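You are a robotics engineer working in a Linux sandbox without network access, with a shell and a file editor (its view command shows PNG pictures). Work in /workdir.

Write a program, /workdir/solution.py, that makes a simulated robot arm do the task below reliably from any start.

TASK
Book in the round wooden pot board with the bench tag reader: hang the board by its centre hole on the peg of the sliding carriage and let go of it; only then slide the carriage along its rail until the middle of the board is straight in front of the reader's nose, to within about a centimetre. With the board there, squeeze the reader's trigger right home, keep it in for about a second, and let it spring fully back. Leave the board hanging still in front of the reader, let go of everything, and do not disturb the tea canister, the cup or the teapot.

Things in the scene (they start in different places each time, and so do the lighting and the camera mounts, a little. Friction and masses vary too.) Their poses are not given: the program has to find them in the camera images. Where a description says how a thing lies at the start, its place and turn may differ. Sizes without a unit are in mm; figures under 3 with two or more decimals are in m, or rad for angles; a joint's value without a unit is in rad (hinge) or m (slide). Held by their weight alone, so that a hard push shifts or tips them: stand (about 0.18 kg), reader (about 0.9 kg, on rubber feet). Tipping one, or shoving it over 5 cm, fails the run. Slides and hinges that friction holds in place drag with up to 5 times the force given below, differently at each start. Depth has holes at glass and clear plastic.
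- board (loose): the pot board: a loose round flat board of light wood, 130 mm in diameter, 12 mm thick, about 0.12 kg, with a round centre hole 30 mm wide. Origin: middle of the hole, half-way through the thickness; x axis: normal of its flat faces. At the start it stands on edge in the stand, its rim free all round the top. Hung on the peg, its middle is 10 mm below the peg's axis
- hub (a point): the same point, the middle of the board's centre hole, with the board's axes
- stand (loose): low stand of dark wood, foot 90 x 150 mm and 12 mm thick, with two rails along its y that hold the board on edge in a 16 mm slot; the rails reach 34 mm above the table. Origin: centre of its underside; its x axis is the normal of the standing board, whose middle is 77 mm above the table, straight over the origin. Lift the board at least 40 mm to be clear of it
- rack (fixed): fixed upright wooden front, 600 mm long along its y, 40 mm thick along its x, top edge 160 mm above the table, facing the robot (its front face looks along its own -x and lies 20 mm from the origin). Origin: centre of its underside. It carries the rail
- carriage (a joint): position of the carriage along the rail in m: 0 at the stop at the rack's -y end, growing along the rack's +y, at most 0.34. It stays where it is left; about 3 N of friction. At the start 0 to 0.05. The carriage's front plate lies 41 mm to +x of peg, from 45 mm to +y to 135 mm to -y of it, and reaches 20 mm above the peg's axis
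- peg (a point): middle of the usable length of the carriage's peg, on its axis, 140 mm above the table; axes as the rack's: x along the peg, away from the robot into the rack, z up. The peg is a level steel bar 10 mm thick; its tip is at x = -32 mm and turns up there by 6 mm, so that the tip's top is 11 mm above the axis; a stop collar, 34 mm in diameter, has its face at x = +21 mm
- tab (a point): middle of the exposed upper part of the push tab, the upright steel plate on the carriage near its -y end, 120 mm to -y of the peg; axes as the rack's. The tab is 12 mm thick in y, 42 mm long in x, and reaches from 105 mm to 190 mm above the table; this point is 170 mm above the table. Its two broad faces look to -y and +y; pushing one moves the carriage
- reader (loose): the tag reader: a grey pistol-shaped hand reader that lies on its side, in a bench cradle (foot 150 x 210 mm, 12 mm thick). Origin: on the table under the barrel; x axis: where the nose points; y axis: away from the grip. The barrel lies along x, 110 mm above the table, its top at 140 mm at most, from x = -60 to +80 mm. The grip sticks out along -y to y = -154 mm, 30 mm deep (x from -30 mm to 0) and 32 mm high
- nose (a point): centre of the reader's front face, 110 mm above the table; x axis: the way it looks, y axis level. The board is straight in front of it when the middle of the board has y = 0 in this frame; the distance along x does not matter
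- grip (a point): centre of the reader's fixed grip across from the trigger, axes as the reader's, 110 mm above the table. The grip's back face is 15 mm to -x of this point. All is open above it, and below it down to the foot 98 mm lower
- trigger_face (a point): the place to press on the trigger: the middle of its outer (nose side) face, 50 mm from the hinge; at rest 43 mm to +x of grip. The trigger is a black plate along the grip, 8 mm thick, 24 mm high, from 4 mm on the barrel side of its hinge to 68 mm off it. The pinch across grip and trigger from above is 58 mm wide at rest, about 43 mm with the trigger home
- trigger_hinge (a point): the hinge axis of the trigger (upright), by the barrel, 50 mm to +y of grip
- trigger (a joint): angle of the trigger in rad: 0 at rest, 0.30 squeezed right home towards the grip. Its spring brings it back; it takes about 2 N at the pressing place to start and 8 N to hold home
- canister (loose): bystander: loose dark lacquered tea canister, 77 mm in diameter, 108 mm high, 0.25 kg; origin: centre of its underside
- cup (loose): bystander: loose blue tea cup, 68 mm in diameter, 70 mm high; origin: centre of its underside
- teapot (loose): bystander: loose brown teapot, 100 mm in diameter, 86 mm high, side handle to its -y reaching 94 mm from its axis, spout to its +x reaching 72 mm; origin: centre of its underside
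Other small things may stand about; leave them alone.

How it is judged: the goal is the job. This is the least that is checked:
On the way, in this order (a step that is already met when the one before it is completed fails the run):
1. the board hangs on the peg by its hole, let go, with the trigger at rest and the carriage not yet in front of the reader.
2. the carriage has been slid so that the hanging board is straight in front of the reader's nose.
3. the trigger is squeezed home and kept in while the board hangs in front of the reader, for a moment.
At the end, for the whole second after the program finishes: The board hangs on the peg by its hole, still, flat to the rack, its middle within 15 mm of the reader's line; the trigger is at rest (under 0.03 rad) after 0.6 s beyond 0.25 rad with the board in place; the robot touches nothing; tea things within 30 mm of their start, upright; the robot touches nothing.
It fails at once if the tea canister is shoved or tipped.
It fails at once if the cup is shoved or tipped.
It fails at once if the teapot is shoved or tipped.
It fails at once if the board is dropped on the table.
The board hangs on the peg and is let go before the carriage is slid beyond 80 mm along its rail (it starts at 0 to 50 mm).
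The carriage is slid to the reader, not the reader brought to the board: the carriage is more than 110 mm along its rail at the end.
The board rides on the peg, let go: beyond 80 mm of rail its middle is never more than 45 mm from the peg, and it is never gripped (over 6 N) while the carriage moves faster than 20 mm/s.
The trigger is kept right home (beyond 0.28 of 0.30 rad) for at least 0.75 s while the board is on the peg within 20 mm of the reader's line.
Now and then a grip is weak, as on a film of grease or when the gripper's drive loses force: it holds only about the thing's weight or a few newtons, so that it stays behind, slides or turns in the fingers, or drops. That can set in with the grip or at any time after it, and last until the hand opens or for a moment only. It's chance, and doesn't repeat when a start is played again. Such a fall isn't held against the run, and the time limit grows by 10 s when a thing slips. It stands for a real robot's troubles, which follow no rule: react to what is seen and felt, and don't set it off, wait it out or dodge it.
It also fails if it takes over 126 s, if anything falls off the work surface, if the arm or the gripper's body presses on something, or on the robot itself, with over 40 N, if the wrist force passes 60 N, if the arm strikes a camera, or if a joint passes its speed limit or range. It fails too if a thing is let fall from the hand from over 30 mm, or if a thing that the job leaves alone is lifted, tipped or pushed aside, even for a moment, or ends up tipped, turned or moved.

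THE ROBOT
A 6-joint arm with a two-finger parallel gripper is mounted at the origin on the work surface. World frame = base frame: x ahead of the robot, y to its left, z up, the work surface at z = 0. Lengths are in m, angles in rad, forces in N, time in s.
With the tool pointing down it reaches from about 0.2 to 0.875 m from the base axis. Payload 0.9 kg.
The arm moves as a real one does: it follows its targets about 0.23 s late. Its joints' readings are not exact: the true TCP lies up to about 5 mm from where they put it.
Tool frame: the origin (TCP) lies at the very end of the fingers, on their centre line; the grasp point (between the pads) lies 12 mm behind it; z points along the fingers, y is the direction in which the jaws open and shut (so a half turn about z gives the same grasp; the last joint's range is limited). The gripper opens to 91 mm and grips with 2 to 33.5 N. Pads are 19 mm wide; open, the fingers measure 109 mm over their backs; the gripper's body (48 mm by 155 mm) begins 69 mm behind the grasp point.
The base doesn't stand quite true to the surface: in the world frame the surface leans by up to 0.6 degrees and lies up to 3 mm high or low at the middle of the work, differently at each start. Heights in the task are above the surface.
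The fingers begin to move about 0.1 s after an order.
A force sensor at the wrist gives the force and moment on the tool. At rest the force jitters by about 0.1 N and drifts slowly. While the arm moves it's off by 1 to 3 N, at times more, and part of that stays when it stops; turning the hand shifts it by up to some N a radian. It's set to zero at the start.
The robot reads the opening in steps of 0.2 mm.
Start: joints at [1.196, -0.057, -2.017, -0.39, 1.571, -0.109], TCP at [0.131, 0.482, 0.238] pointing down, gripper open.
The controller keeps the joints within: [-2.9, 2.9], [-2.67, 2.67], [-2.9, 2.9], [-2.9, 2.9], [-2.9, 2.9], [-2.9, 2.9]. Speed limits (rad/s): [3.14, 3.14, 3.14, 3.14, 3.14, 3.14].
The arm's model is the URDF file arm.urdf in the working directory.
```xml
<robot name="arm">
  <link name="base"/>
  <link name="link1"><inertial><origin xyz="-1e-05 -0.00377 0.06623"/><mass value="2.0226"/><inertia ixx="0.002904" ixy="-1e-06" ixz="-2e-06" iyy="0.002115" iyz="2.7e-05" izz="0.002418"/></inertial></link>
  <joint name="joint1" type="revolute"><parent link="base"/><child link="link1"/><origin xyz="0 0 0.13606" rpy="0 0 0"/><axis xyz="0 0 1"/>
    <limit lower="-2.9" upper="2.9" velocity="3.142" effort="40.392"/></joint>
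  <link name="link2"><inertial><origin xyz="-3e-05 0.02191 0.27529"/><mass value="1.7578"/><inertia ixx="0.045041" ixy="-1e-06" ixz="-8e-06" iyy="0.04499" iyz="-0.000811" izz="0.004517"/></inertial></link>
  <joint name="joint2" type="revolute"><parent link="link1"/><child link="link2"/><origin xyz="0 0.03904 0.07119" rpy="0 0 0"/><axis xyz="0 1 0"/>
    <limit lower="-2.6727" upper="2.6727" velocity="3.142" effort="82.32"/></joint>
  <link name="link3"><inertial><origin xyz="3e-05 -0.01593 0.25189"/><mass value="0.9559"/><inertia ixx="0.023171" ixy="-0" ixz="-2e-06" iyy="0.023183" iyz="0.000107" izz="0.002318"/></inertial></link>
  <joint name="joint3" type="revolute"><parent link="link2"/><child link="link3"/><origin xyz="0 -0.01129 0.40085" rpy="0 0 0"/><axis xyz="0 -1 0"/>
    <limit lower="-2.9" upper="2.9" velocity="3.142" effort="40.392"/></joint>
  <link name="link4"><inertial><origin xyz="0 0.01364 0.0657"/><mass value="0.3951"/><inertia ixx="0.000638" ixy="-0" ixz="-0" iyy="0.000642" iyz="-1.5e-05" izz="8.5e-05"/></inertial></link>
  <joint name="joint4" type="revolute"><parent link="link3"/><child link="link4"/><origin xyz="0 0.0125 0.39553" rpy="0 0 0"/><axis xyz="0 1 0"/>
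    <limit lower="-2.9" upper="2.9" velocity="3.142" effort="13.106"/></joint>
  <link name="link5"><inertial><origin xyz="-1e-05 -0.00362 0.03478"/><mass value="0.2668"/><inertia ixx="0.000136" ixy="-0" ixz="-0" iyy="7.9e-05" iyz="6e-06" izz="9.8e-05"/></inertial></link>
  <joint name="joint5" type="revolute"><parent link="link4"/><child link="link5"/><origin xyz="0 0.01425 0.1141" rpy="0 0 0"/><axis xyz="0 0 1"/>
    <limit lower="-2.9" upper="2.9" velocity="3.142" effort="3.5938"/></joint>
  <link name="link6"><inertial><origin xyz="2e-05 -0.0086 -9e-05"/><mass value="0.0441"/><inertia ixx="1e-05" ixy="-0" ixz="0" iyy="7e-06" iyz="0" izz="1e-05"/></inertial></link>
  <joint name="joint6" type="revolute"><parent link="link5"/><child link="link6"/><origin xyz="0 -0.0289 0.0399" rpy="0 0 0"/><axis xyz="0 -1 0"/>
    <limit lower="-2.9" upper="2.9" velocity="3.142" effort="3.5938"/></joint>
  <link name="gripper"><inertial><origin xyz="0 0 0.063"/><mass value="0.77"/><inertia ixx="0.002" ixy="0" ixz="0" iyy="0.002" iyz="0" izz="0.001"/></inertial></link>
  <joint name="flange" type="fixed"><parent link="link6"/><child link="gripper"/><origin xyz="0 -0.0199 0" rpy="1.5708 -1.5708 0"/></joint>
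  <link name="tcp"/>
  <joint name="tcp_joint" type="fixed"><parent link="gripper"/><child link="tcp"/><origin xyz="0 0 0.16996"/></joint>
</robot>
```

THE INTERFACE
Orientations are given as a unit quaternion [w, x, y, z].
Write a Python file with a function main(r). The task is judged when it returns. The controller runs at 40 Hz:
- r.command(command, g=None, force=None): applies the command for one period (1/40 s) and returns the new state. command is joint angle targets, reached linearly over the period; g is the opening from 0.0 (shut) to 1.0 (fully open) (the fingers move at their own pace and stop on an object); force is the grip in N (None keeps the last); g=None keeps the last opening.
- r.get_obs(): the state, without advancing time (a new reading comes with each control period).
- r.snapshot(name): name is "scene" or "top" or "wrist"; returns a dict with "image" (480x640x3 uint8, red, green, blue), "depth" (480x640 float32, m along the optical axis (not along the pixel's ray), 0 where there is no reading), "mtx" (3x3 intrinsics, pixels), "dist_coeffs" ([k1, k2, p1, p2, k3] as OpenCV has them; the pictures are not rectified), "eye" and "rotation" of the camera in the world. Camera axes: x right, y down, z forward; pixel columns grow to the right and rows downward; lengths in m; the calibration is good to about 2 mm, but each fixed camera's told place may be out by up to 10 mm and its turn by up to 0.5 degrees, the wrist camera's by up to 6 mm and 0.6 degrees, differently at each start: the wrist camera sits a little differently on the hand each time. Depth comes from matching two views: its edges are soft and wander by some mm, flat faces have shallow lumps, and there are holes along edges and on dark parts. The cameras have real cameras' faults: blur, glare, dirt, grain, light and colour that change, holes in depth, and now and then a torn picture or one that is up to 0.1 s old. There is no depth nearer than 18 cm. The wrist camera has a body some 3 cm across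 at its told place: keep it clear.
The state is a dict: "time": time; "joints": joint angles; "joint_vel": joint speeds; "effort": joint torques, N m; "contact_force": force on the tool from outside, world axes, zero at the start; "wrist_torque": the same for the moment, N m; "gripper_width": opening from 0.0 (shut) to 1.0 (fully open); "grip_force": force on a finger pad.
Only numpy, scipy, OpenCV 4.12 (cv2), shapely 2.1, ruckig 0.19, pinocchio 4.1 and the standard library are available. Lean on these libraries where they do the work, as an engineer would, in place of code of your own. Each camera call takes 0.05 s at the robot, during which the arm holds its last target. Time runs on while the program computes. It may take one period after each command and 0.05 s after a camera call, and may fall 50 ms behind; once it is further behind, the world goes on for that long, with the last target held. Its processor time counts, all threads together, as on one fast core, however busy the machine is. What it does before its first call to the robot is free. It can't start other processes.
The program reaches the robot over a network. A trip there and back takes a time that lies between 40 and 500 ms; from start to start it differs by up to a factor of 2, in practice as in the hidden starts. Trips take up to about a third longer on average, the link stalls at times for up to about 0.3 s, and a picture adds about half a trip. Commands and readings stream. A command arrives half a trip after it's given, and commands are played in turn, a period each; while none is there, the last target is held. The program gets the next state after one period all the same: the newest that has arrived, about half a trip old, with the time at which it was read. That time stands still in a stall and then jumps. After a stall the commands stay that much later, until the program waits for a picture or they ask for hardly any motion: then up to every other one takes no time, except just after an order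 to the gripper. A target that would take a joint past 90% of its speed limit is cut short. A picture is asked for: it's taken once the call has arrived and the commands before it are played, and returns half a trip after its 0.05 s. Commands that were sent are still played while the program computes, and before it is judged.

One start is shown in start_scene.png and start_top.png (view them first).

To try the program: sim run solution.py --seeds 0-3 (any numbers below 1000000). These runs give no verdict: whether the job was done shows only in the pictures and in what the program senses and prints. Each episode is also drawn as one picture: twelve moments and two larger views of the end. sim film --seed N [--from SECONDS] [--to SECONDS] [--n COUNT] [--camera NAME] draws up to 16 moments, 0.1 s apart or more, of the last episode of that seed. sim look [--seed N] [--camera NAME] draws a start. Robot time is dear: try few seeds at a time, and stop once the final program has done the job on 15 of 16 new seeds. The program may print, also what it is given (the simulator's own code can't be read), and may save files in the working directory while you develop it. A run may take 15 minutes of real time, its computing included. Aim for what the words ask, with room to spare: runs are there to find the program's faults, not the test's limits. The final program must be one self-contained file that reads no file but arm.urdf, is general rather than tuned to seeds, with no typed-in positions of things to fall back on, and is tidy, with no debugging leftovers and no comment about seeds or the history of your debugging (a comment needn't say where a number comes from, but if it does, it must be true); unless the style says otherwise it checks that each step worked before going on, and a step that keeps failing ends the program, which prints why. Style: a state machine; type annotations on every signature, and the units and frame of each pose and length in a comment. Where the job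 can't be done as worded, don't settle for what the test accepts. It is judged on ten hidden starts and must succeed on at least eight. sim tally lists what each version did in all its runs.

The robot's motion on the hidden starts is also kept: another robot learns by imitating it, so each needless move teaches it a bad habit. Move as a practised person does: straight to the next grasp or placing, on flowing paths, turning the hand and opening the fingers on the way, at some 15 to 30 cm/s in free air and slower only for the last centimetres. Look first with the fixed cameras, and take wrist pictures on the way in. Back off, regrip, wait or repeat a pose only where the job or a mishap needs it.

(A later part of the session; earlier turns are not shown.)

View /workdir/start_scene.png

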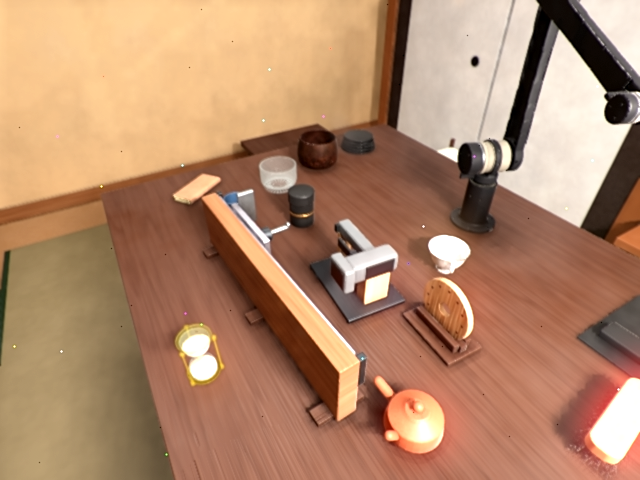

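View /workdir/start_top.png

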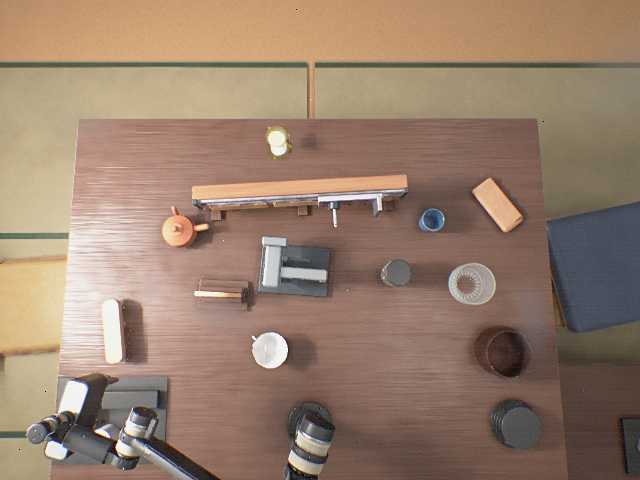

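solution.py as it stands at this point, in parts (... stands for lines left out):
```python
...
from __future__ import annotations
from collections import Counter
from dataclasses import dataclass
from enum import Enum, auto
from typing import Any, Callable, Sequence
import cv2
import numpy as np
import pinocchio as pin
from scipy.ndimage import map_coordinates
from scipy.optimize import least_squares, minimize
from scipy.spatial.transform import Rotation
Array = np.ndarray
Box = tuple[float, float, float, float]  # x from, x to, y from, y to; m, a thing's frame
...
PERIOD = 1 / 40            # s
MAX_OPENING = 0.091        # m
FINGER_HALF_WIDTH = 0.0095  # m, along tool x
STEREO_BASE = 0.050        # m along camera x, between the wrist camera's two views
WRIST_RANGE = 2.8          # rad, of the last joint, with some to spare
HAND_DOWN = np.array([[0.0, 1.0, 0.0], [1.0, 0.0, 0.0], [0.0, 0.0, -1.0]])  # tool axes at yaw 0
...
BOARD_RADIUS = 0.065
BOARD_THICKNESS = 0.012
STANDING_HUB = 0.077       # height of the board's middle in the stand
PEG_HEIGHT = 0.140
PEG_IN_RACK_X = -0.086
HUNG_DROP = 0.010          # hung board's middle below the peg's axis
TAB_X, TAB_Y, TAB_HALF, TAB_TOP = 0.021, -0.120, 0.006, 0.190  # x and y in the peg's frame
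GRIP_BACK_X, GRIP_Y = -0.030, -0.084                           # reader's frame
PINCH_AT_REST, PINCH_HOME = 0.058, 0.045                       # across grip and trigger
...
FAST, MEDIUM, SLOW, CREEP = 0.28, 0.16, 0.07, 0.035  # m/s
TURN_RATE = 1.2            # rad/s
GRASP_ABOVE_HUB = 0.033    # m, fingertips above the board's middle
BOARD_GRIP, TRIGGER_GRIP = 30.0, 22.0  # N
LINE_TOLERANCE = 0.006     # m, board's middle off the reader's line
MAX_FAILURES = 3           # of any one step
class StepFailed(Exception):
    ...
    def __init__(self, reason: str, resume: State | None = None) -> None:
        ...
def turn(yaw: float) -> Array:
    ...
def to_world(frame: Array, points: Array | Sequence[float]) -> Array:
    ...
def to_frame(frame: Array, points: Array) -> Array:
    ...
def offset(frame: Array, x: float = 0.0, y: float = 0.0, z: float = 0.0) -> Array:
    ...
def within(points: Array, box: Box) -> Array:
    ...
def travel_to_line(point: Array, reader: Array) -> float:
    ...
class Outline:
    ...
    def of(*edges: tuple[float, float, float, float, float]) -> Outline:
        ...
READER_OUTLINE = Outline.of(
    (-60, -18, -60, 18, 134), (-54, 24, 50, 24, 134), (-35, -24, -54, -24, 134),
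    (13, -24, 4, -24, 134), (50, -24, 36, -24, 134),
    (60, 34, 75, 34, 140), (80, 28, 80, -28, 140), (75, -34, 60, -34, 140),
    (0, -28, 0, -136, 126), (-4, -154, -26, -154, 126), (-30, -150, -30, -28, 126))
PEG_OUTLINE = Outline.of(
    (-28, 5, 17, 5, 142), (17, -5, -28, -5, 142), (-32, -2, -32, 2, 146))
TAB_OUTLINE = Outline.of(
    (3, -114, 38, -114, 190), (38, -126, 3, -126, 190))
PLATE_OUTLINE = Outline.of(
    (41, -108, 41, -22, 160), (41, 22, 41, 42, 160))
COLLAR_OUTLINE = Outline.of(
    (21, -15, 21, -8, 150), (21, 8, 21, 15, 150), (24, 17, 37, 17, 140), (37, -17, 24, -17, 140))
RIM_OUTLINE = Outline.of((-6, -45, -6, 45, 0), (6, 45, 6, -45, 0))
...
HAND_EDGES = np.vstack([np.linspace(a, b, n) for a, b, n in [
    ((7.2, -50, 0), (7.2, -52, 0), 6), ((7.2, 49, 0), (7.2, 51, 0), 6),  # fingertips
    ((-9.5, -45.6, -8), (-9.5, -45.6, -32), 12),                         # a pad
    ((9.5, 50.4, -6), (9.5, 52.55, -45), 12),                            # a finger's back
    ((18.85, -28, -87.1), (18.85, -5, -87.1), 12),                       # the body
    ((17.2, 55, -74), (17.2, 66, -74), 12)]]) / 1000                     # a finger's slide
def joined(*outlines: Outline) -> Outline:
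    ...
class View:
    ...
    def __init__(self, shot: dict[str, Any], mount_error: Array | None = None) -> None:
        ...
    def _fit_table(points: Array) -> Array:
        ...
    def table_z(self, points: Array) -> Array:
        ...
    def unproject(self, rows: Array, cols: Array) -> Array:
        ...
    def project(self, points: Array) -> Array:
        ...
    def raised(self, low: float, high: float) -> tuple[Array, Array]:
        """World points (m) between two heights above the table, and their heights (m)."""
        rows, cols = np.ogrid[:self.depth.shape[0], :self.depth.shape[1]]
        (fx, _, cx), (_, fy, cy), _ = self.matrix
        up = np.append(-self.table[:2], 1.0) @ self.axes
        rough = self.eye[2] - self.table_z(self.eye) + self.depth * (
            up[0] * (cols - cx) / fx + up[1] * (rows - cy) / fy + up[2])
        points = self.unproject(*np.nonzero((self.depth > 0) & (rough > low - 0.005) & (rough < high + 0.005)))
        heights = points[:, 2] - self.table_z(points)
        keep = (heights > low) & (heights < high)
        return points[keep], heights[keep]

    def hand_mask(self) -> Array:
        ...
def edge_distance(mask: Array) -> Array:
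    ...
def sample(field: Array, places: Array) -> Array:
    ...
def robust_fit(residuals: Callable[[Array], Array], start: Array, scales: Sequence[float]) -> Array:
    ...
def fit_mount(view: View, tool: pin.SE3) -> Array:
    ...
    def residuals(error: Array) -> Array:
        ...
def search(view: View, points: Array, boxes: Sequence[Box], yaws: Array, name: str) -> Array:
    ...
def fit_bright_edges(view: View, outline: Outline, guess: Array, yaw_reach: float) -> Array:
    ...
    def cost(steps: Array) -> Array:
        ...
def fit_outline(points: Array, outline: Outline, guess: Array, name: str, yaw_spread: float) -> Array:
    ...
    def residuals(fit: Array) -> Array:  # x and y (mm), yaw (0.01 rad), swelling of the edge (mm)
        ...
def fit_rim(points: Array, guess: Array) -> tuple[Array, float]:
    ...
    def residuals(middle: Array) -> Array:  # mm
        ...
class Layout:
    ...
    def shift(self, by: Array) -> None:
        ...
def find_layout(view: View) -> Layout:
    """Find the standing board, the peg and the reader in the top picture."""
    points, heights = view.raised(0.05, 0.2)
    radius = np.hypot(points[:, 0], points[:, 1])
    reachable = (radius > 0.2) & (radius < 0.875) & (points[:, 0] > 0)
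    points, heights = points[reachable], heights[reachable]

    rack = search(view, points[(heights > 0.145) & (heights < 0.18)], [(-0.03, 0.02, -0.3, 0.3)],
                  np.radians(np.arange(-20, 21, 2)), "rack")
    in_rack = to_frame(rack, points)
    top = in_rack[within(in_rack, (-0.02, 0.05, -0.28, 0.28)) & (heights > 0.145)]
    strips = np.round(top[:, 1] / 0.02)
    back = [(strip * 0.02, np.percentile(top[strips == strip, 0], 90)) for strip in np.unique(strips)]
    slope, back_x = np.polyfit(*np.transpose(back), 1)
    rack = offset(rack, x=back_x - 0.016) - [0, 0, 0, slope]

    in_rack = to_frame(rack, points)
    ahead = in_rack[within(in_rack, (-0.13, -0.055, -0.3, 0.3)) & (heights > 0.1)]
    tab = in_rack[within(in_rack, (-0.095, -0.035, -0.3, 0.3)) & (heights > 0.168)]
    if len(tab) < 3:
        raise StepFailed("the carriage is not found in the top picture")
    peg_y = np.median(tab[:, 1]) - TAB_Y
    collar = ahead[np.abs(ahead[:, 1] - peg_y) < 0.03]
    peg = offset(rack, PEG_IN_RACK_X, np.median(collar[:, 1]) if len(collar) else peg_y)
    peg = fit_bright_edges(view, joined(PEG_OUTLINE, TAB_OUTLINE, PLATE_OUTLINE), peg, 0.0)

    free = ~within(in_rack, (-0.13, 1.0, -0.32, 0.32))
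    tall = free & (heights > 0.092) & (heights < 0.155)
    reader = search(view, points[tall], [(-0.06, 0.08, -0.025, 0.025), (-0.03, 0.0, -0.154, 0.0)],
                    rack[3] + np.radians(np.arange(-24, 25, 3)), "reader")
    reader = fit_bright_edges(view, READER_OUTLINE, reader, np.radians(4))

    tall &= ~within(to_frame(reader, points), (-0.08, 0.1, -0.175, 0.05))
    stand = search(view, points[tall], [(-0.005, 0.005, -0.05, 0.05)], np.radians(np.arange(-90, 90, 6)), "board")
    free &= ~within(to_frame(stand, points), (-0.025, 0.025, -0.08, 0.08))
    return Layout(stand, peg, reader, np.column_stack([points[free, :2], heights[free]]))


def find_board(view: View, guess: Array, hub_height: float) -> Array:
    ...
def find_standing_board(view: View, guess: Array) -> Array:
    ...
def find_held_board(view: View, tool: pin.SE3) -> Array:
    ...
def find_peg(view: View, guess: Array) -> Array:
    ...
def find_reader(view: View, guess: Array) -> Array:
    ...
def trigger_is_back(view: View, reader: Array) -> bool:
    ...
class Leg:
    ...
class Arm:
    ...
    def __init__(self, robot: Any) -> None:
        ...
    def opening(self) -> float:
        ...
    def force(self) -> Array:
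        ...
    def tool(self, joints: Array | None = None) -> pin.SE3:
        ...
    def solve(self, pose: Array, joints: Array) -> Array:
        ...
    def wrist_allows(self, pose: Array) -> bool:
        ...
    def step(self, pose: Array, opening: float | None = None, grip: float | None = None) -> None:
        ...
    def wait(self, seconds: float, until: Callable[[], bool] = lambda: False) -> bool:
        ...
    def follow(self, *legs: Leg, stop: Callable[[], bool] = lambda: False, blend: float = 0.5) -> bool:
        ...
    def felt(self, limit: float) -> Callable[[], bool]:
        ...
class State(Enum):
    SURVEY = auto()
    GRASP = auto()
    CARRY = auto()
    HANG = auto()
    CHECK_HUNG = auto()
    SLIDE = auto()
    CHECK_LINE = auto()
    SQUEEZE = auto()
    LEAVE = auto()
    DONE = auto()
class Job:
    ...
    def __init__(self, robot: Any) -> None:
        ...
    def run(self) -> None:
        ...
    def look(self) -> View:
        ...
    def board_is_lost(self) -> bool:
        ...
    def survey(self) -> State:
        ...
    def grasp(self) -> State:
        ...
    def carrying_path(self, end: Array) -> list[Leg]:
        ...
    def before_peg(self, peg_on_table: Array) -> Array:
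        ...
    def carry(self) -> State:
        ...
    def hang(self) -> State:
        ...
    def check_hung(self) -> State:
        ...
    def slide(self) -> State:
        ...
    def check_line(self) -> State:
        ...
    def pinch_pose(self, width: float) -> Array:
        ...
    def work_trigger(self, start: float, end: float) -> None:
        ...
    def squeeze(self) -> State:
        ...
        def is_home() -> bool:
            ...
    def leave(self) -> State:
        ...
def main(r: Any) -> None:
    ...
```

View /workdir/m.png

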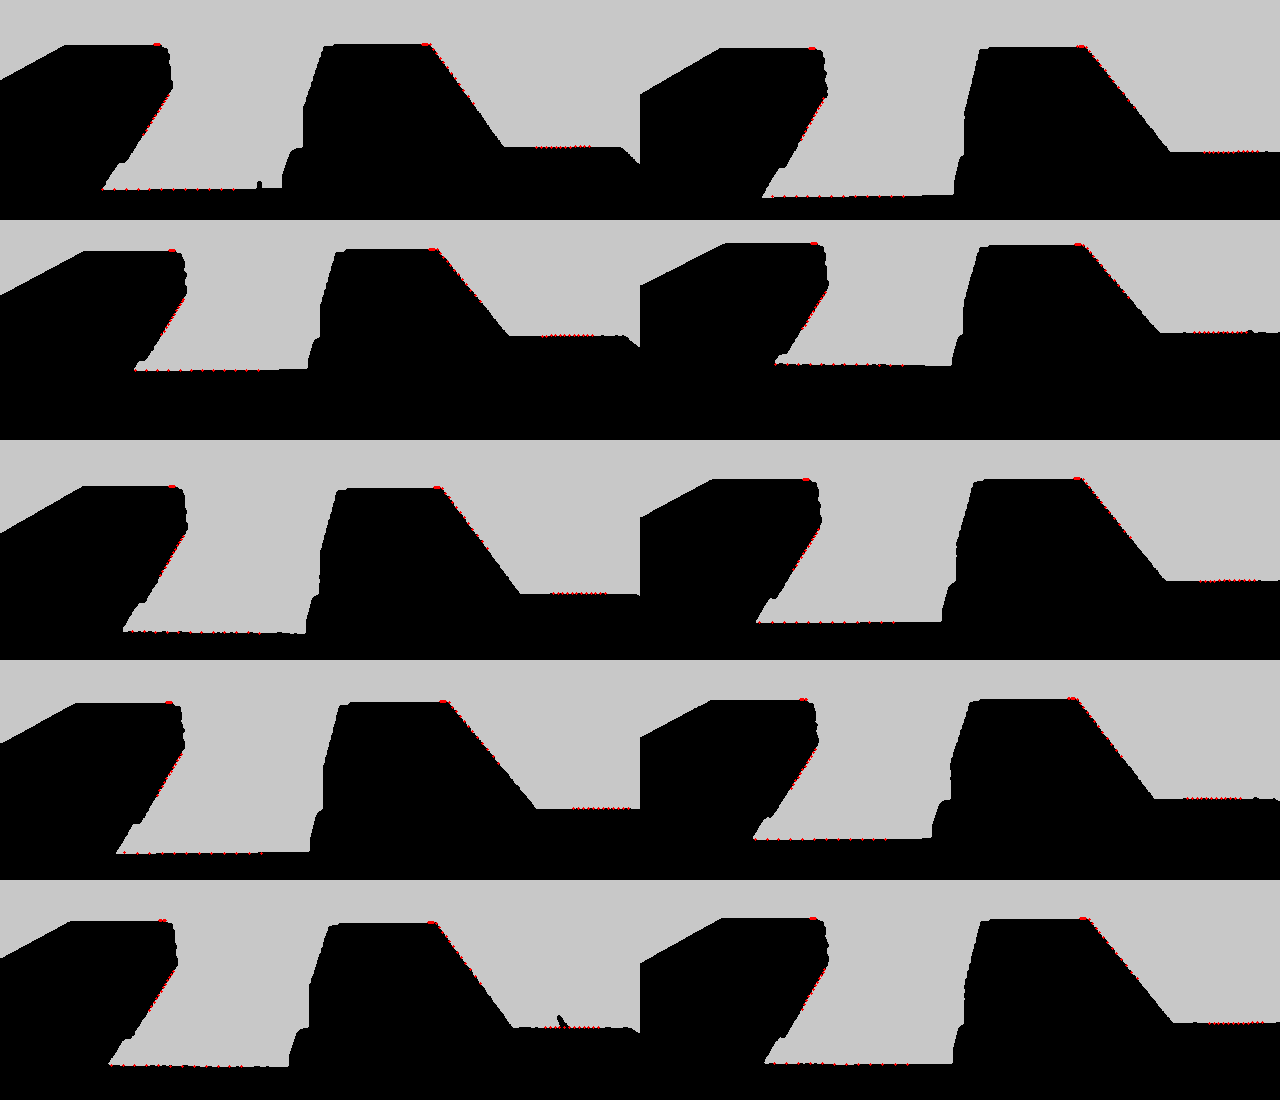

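```bash
cd /workdir; python3 - <<'E'
s=open('solution.py').read()
s=s.replace("""    ahead = in_rack[within(in_rack, (-0.13, -0.055, -0.3, 0.3)) & (heights > 0.1)]""","""    ahead = in_rack[within(in_rack, (-0.1, -0.055, -0.3, 0.3)) & (heights > 0.1)]""")
s=s.replace("""    free = ~within(in_rack, (-0.13, 1.0, -0.32, 0.32))
""","""    in_peg = to_frame(peg, points)
    free = ~(within(in_rack, (-0.06, 1.0, -0.315, 0.315)) | within(in_peg, (-0.045, 0.05, -0.025, 0.025))
             | within(in_peg, (-0.01, 0.05, -0.14, -0.1)))
""")
s=s.replace("""        rows, cols = np.ogrid[:self.depth.shape[0], :self.depth.shape[1]]
""","""        rows, cols = np.ogrid[:self.depth.shape[0], :self.depth.shape[1]]
""")
open('solution.py','w').write(s)
E
export OMP_NUM_THREADS=1 OPENBLAS_NUM_THREADS=1; python3 t5.py; python3 -m cProfile -s cumtime t5.py | grep -A28 ncalls
```

View /workdir/m.png

```text
0 [ 503.5 -252.     1.6   30. ] [619.3 -52.2   1.3   3.1] [430.2 169.4   5.1  -1.1] 218.6 [ 4.1 -1.4  1. ] 1.0 0.1
0 [ 501.2 -253.     1.7   24. ] [619.3 -52.2   1.6   3.1] [430.2 169.4   5.2  -1.1] 218.5 [ 4.1 -1.4  1. ] 0.79 0.1
1 [462.2 275.9  10.1 -24. ] [584.1 -99.5   7.2  -3.6] [470.4  98.8   8.8   3.8] 207.2 [-1.5 -2.1  1.5] 0.7 0.05
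1 [464.2 280.4  10.1 -24. ] [584.1 -99.5   7.2  -3.6] [470.4  98.8   8.7   3.8] 207.1 [-1.5 -2.1  1.5] 0.7 0.05
2 [ 568.8 -247.1   -2.1   12. ] [615.8 -23.4  -3.8  -3.5] [427.6 208.2  -1.6  -5.5] 212.7 [ 1.1  3.7 -3.8] 0.87 0.04
2 [ 564.  -247.4   -2.2    6. ] [616.  -23.4  -4.   -3.5] [427.5 208.1  -1.7  -5.4] 212.9 [ 1.1  3.7 -3.8] 0.77 0.04
3 [359.1 314.3  -2.3   6. ] [ 612.2 -102.9   -5.7   -1.7] [448.2  51.4  -4.6  -7.8] 131.3 [-0.7  5.2 -0.9] 1.04 0.05
3 [359.1 314.3  -2.2   6. ] [ 612.2 -102.9   -5.7   -2.1] [448.2  51.4  -4.6  -7.8] 131.2 [-0.7  5.2 -0.9] 0.74 0.05
4 [517.6 388.   10.  -24. ] [604.4  -6.2   8.5  -3.2] [475.2 169.7   8.   -7.5] 158.1 [-0.  -3.3 -0.6] 0.9 0.04
4 [515.5 381.1  10.  -12. ] [604.4  -6.2   8.4  -3.1] [475.3 169.7   8.   -7.5] 158.0 [-0.  -3.3 -0.6] 0.79 0.04
5 [457.3 289.4  -1.1   6. ] [596.9 -57.5   1.1   0.3] [461.6  89.5  -0.6  -5.6] 134.0 [0.5 0.5 3.1] 0.91 0.04
5 [457.8 284.4  -1.    6. ] [597.  -57.5   1.2   0.5] [461.6  89.6  -0.5  -5.5] 134.2 [0.5 0.5 3.1] 0.74 0.04
6 [393.5 360.1   4.3  36. ] [562.7  -8.    3.8  -0.9] [434.3 177.8   4.8  -2. ] 181.2 [-1.3 -0.5  4.7] 0.95 0.04
6 [386.5 361.2   4.3  36. ] [562.4  -8.    3.8  -0.6] [434.4 177.7   4.7  -2.1] 180.9 [-1.3 -0.5  4.7] 0.78 0.04
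7 [ 512.8 -328.8   -7.   -12. ] [533.9  33.1  -3.   -1.9] [395.2 248.1  -4.3   6. ] 230.5 [2.4 0.7 1.6] 0.89 0.04
7 [ 509.5 -330.8   -7.1  -24. ] [533.8  33.1  -2.9  -1.7] [395.4 248.2  -4.1   5.8] 229.9 [2.4 0.7 1.6] 0.73 0.04
8 [304.4 308.5   2.1   6. ] [621.7 -83.6   1.    2. ] [483.8 132.3   1.6  -1.9] 211.8 [ 2.8 -1.1  1.8] 0.8 0.05
8 [305.  305.    2.2   0. ] [621.7 -83.6   1.1   2.1] [483.8 132.2   1.7  -1.9] 211.8 [ 2.8 -1.1  1.8] 0.81 0.05
9 [416.5 345.5   3.8 -24. ] [605.3 -10.4   3.6   1.4] [475.6 127.8   4.4   7.1] 153.8 [-1.6 -0.5  2.7] 0.88 0.04
9 [414.5 338.    3.9 -30. ] [605.4 -10.7   3.6   1.4] [475.2 127.9   4.4   7.3] 154.8 [-1.6 -0.5  2.7] 0.74 0.04
top [ 503.5 -252.     1.6   30. ] [619.3 -52.2   1.3   3.1] [430.2 169.4   5.1  -1.1] 0.21857972109458215
reader [439.9 158.3   5.4  -2.5] True 0.04
0.0
both [441.2 158.4   4.7  -2.4] True 0.04
tab [629.2 -68.4 144.4   3.1] 0.21973572286619844 0.03
peg [628.3 -68.1 144.5   3.1] 0.2193972022997586 0.03
board [ 515.1 -272.    80.7   26.1] 4.94887554855971 0.03
boardlow [ 514.7 -272.4   80.9   25.6] 4.902471750557165 0.04
grasp [-23.4   0.   25.5] [ 504.  -252.   111.6   26. ] 0.01
lifted [-22.3   0.   24. ] [ 504.  -252.   271.6   26. ] 0.01
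held_hi [628.6 -68.2 144.8   3.1] 0.21955952092359687 held_hi [-22.7   0.   24. ] [551.  -55.1 221.4   3. ] 0.04
held [627.7 -68.2 144.6   3.1] 0.2195664253671023 held [-23.1   0.   24.7] [551.  -55.1 177.4   3. ] 0.03
top [462.2 275.9  10.1 -24. ] [584.1 -99.5   7.2  -3.6] [470.4  98.8   8.8   3.8] 0.20722998367238857
reader [468.3  98.    7.8   2.7] True 0.04
0.0
both [469.5  98.6   7.5   3. ] True 0.03
tab [ 580.1 -101.9  147.    -3.7] 0.20743461221126724 0.03
peg [ 579.3 -102.1  146.7   -3.3] 0.2074945214662726 0.03
board [459.2 281.7  84.8 -22.9] 8.801528137825542 0.03
boardlow [458.7 281.1  84.5 -22.5] 8.431781184450172 0.03
grasp [-7.6  0.  31.4] [468.  284.  120.4 -26. ] 0.01
lifted [-6.7  0.  29.6] [468.  284.  280.4 -26. ] 0.01
held_hi [ 579.3 -102.9  146.8   -3.7] 0.20837980647386634 held_hi [-7.4  0.  28.7] [517.8 -91.4 227.4  -4. ] 0.04
held [ 578.5 -102.2  146.7   -3.7] 0.20763450312758902 held [-7.2  0.  30.2] [517.8 -91.4 183.4  -4. ] 0.03
   ncalls  tottime  percall  cumtime  percall filename:lineno(function)
    537/1    0.006    0.000   19.057   19.057 {built-in method builtins.exec}
        1    0.014    0.014   19.057   19.057 t5.py:1(<module>)
       22    0.033    0.001   16.577    0.753 solution.py:349(find_layout)
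       66    0.175    0.003   14.721    0.223 solution.py:248(search)
     1496   14.137    0.009   14.137    0.009 {filter2D}
       44    0.009    0.000    1.551    0.035 solution.py:274(fit_bright_edges)
       74    0.003    0.000    1.452    0.020 __init__.py:1(<module>)
     2053    0.504    0.000    1.356    0.001 solution.py:283(cost)
     3659    0.004    0.000    0.876    0.000 solution.py:218(sample)
     3659    0.025    0.000    0.872    0.000 _interpolation.py:374(map_coordinates)
     3659    0.811    0.000    0.811    0.000 {built-in method scipy.ndimage._nd_image.geometric_transform}
       38    0.001    0.000    0.649    0.017 solution.py:223(robust_fit)
       98    0.002    0.000    0.648    0.007 _util.py:684(inner)
       98    0.006    0.000    0.646    0.007 least_squares.py:266(least_squares)
    657/4    0.004    0.000    0.628    0.157 <frozen importlib._bootstrap>:1349(_find_and_load)
    655/4    0.003    0.000    0.628    0.157 <frozen importlib._bootstrap>:1304(_find_and_load_unlocked)
    628/4    0.002    0.000    0.627    0.157 <frozen importlib._bootstrap>:911(_load_unlocked)
    513/4    0.001    0.000    0.627    0.157 <frozen importlib._bootstrap_external>:1017(exec_module)
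   1548/9    0.002    0.000    0.626    0.070 <frozen importlib._bootstrap>:480(_call_with_frames_removed)
        1    0.000    0.000    0.504    0.504 solution.py:1(<module>)
       98    0.001    0.000    0.494    0.005 trf.py:113(trf)
       98    0.014    0.000    0.492    0.005 trf.py:415(trf_no_bounds)
       10    0.001    0.000    0.466    0.047 solution.py:231(fit_mount)
  534/217    0.001    0.000    0.410    0.002 <frozen importlib._bootstrap>:1398(_handle_fromlist)
      409    0.011    0.000    0.393    0.001 _numdiff.py:278(approx_derivative)
   513/79    0.001    0.000    0.390    0.005 {built-in method builtins.__import__}
     2015    0.005    0.000    0.350    0.000 _differentiable_functions.py:413(__call__)
     2015    0.003    0.000    0.342    0.000 least_squares.py:262(__call__)
```

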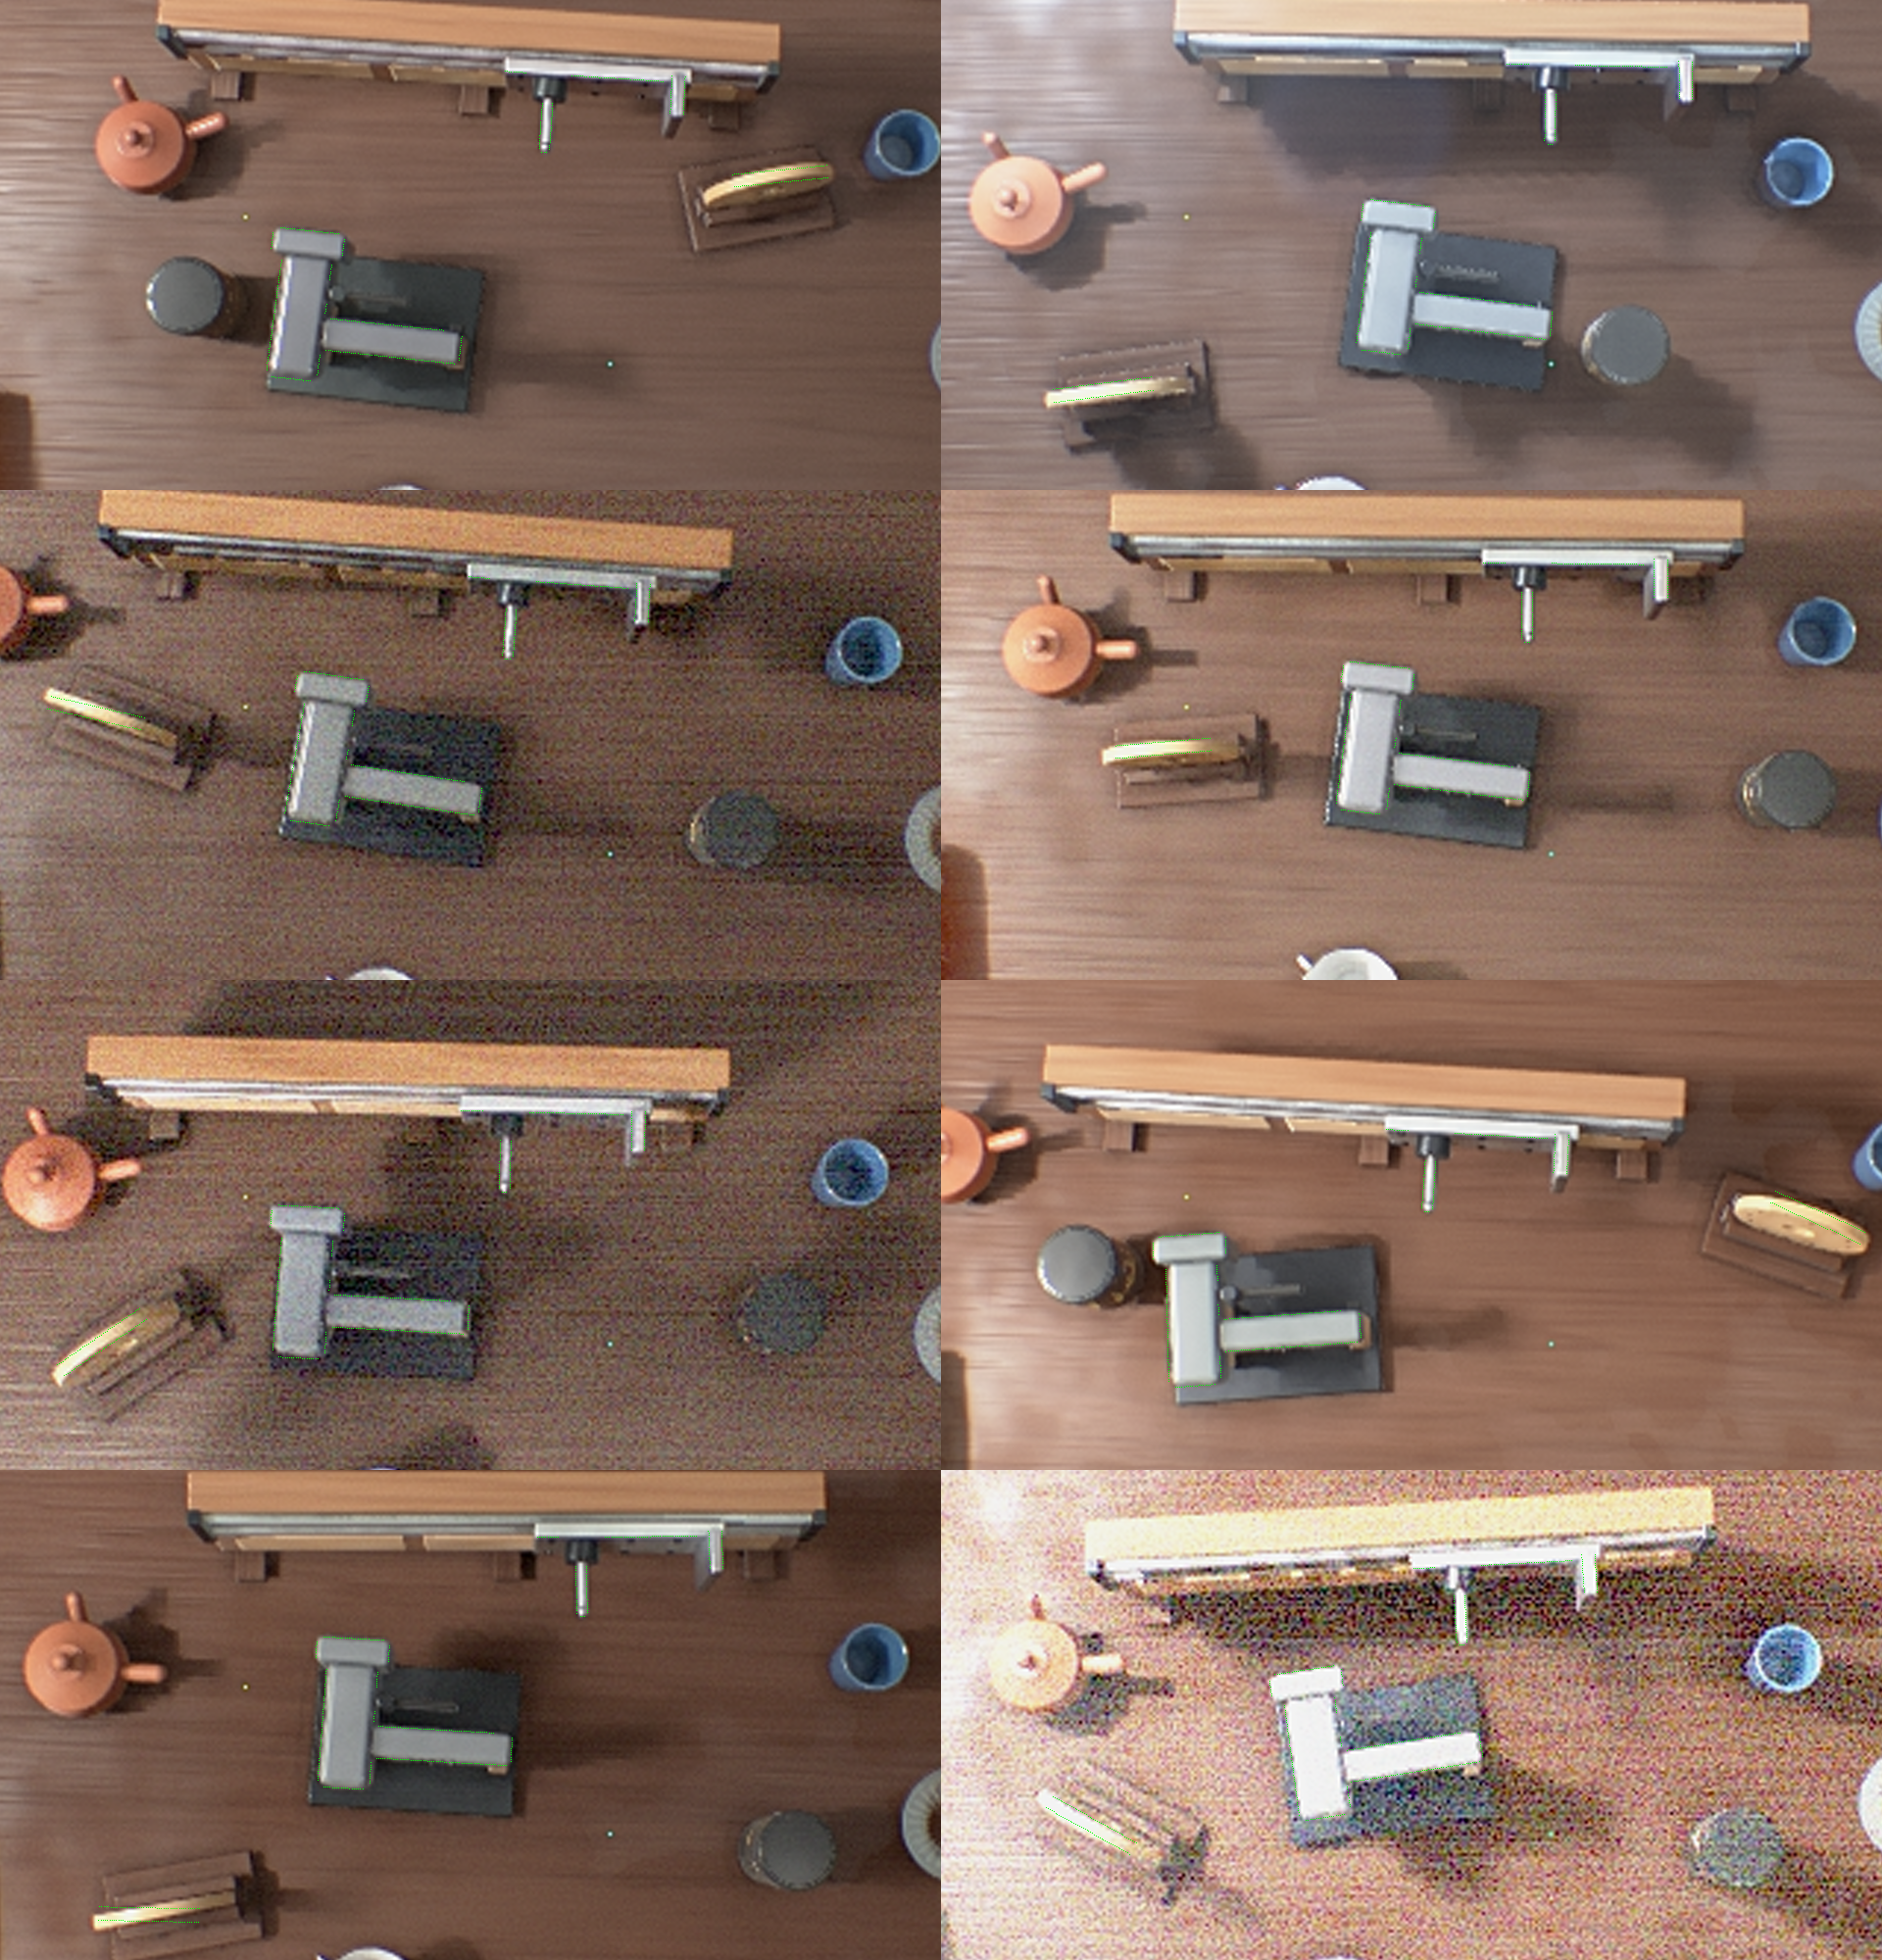

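```bash
cd /workdir; cat > dev.py <<'E'
import pickle,time,numpy as np,cv2,solution as S
from solution import *
np.set_printoptions(precision=1,suppress=True,linewidth=170)
def mm(p): return p*[1e3,1e3,1e3,180/np.pi]
def arm(o):
    class R:
        def get_obs(s): return o
    return Arm(R())
def foot(v,R):
    "independent: RGB edges of the reader's foot"
    im=cv2.GaussianBlur(v.image.astype(np.float32),(0,0),1.0);out=[]
    for a,b,n in [((-60,50),(35,50),(0,1)),((75,-75),(75,-150),(1,0)),((-75,-70),(-75,-150),(-1,0)),((30,-160),(68,-160),(0,-1))]:
        p=np.linspace(a,b,40);t=np.arange(-5,5.01,.1);q=p[:,None]+t[None,:,None]*n
        px=v.project(to_world(R,np.dstack([q,np.full(q.shape[:2],12)]).reshape(-1,3)/1000))
        c=np.stack([sample(im[...,k],px) for k in range(3)],-1).reshape(40,-1,3);c=(c[...,0]-c[...,2])/c.sum(-1)
        g=cv2.GaussianBlur(np.gradient(c,axis=1),(15,5),0);e=t[g.argmax(1)]
        s=np.linalg.norm(p-p[0],axis=1);k=np.polyfit(s,e,1);d=(p[-1]-p[0])/s[-1]
        out.append((round(e.mean(),1),round(float(np.degrees(k[0])*(d[0]*n[1]-d[1]*n[0])),2),round((e-np.polyval(k,s)).std(),1)))
    return [tuple(map(float,o)) for o in out]
E
cat > t6.py <<'E'
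from dev import *
for i,f in enumerate(['-252','283']):
    d=pickle.load(open(f'data/start{i}.pkl','rb'));M=fit_mount(View(d['wrist'][0]),arm(d['obs']).tool())
    D=pickle.load(open(f'data/survey_{f}.pkl','rb'));L=find_layout(View(D['top']))
    for B in (.05,.0525,.055,.06):
        S.STEREO_BASE=B
        print(B,[find_held_board(View(s,M),arm(s['obs']).tool())*1e3 for s in D['shots'][7:11]])
    for s in D['shots'][:3]:
        v=View(s,M)
        try: R=find_reader(v,L.reader)
        except StepFailed as e: print(e);continue
        print(s['name'],mm(R),foot(v,R),mm(fit_bright_edges(v,READER_OUTLINE,R,.03)))
    print('top',mm(L.reader),foot(View(D['top']),L.reader))
E
python3 t6.py
```

```text
0.05 [array([-23.4,   0. ,  25.5]), array([-22.3,   0. ,  24. ]), array([-22.7,   0. ,  24. ]), array([-23.1,   0. ,  24.7])]
0.0525 [array([-23.7,   0. ,  28.6]), array([-22.9,   0. ,  28.1]), array([-23.3,   0. ,  27.7]), array([-23.7,   0. ,  28.2])]
0.055 [array([-23.9,   0. ,  31.6]), array([-23.6,   0. ,  32. ]), array([-23.9,   0. ,  31.5]), array([-24.1,   0. ,  31.7])]
0.06 [array([-24.1,   0. ,  37.4]), array([-24.9,   0. ,  39.5]), array([-25. ,   0. ,  38.6]), array([-25. ,   0. ,  38.2])]
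reader [439.9 158.3   5.4  -2.5] [(-0.8, 0.53, 0.2), (1.5, 0.1, 0.2), (0.3, 0.09, 0.3), (-1.2, 1.02, 0.4)] [440.7 157.3   5.4  -1.3]
readerlow [440.1 156.7   5.1  -2.6] [(-0.3, 0.8, 0.1), (1.2, 0.35, 0.2), (-0.1, 0.43, 0.2), (-2.9, 1.13, 0.2)] [439.6 154.9   5.1  -0.5]
both [441.2 158.4   4.7  -2.4] [(-0.4, 0.66, 0.1), (1.2, 0.02, 0.2), (1.4, 0.52, 0.2), (-1.2, 0.55, 0.4)] [443.2 157.4   4.7  -0.7]
top [430.2 169.4   5.1  -1.1] [(1.2, 0.39, 0.5), (0.0, -0.17, 0.0), (3.5, -0.09, 0.0), (-1.6, 0.24, 0.0)]
0.05 [array([-7.6,  0. , 31.4]), array([-6.7,  0. , 29.6]), array([-7.4,  0. , 28.7]), array([-7.2,  0. , 30.2])]
0.0525 [array([-7.6,  0. , 34.8]), array([-7.2,  0. , 33.9]), array([-7.2,  0. , 33.3]), array([-7.1,  0. , 34.2])]
0.055 [array([-7.5,  0. , 38. ]), array([-7.6,  0. , 38. ]), array([-6.8,  0. , 37.7]), array([-6.8,  0. , 38.2])]
0.06 [array([-7.4,  0. , 44. ]), array([-8.5,  0. , 45.9]), array([-6.3,  0. , 46.1]), array([-6.8,  0. , 45.5])]
reader [468.3  98.    7.8   2.7] [(2.0, 1.42, 0.3), (2.1, 0.78, 0.4), (-1.5, 0.95, 0.2), (-1.2, 0.1, 0.4)] [467.8  99.    7.8   3.6]
readerlow [468.6  96.1   7.7   3.1] [(3.1, 0.96, 0.8), (0.8, 0.91, 0.5), (-1.3, 0.43, 0.1), (-2.5, -1.83, 0.2)] [468.  101.1   7.7   3.7]
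both [469.5  98.6   7.5   3. ] [(2.4, 1.32, 0.2), (1.1, 1.32, 0.4), (4.4, 0.8, 0.3), (-0.9, -0.75, 0.3)] [469.   99.    7.5   3.7]
top [470.4  98.8   8.8   3.8] [(2.4, 1.32, 0.8), (0.6, 0.57, 0.9), (-1.4, -0.76, 0.3), (1.2, 0.28, 0.8)]
```

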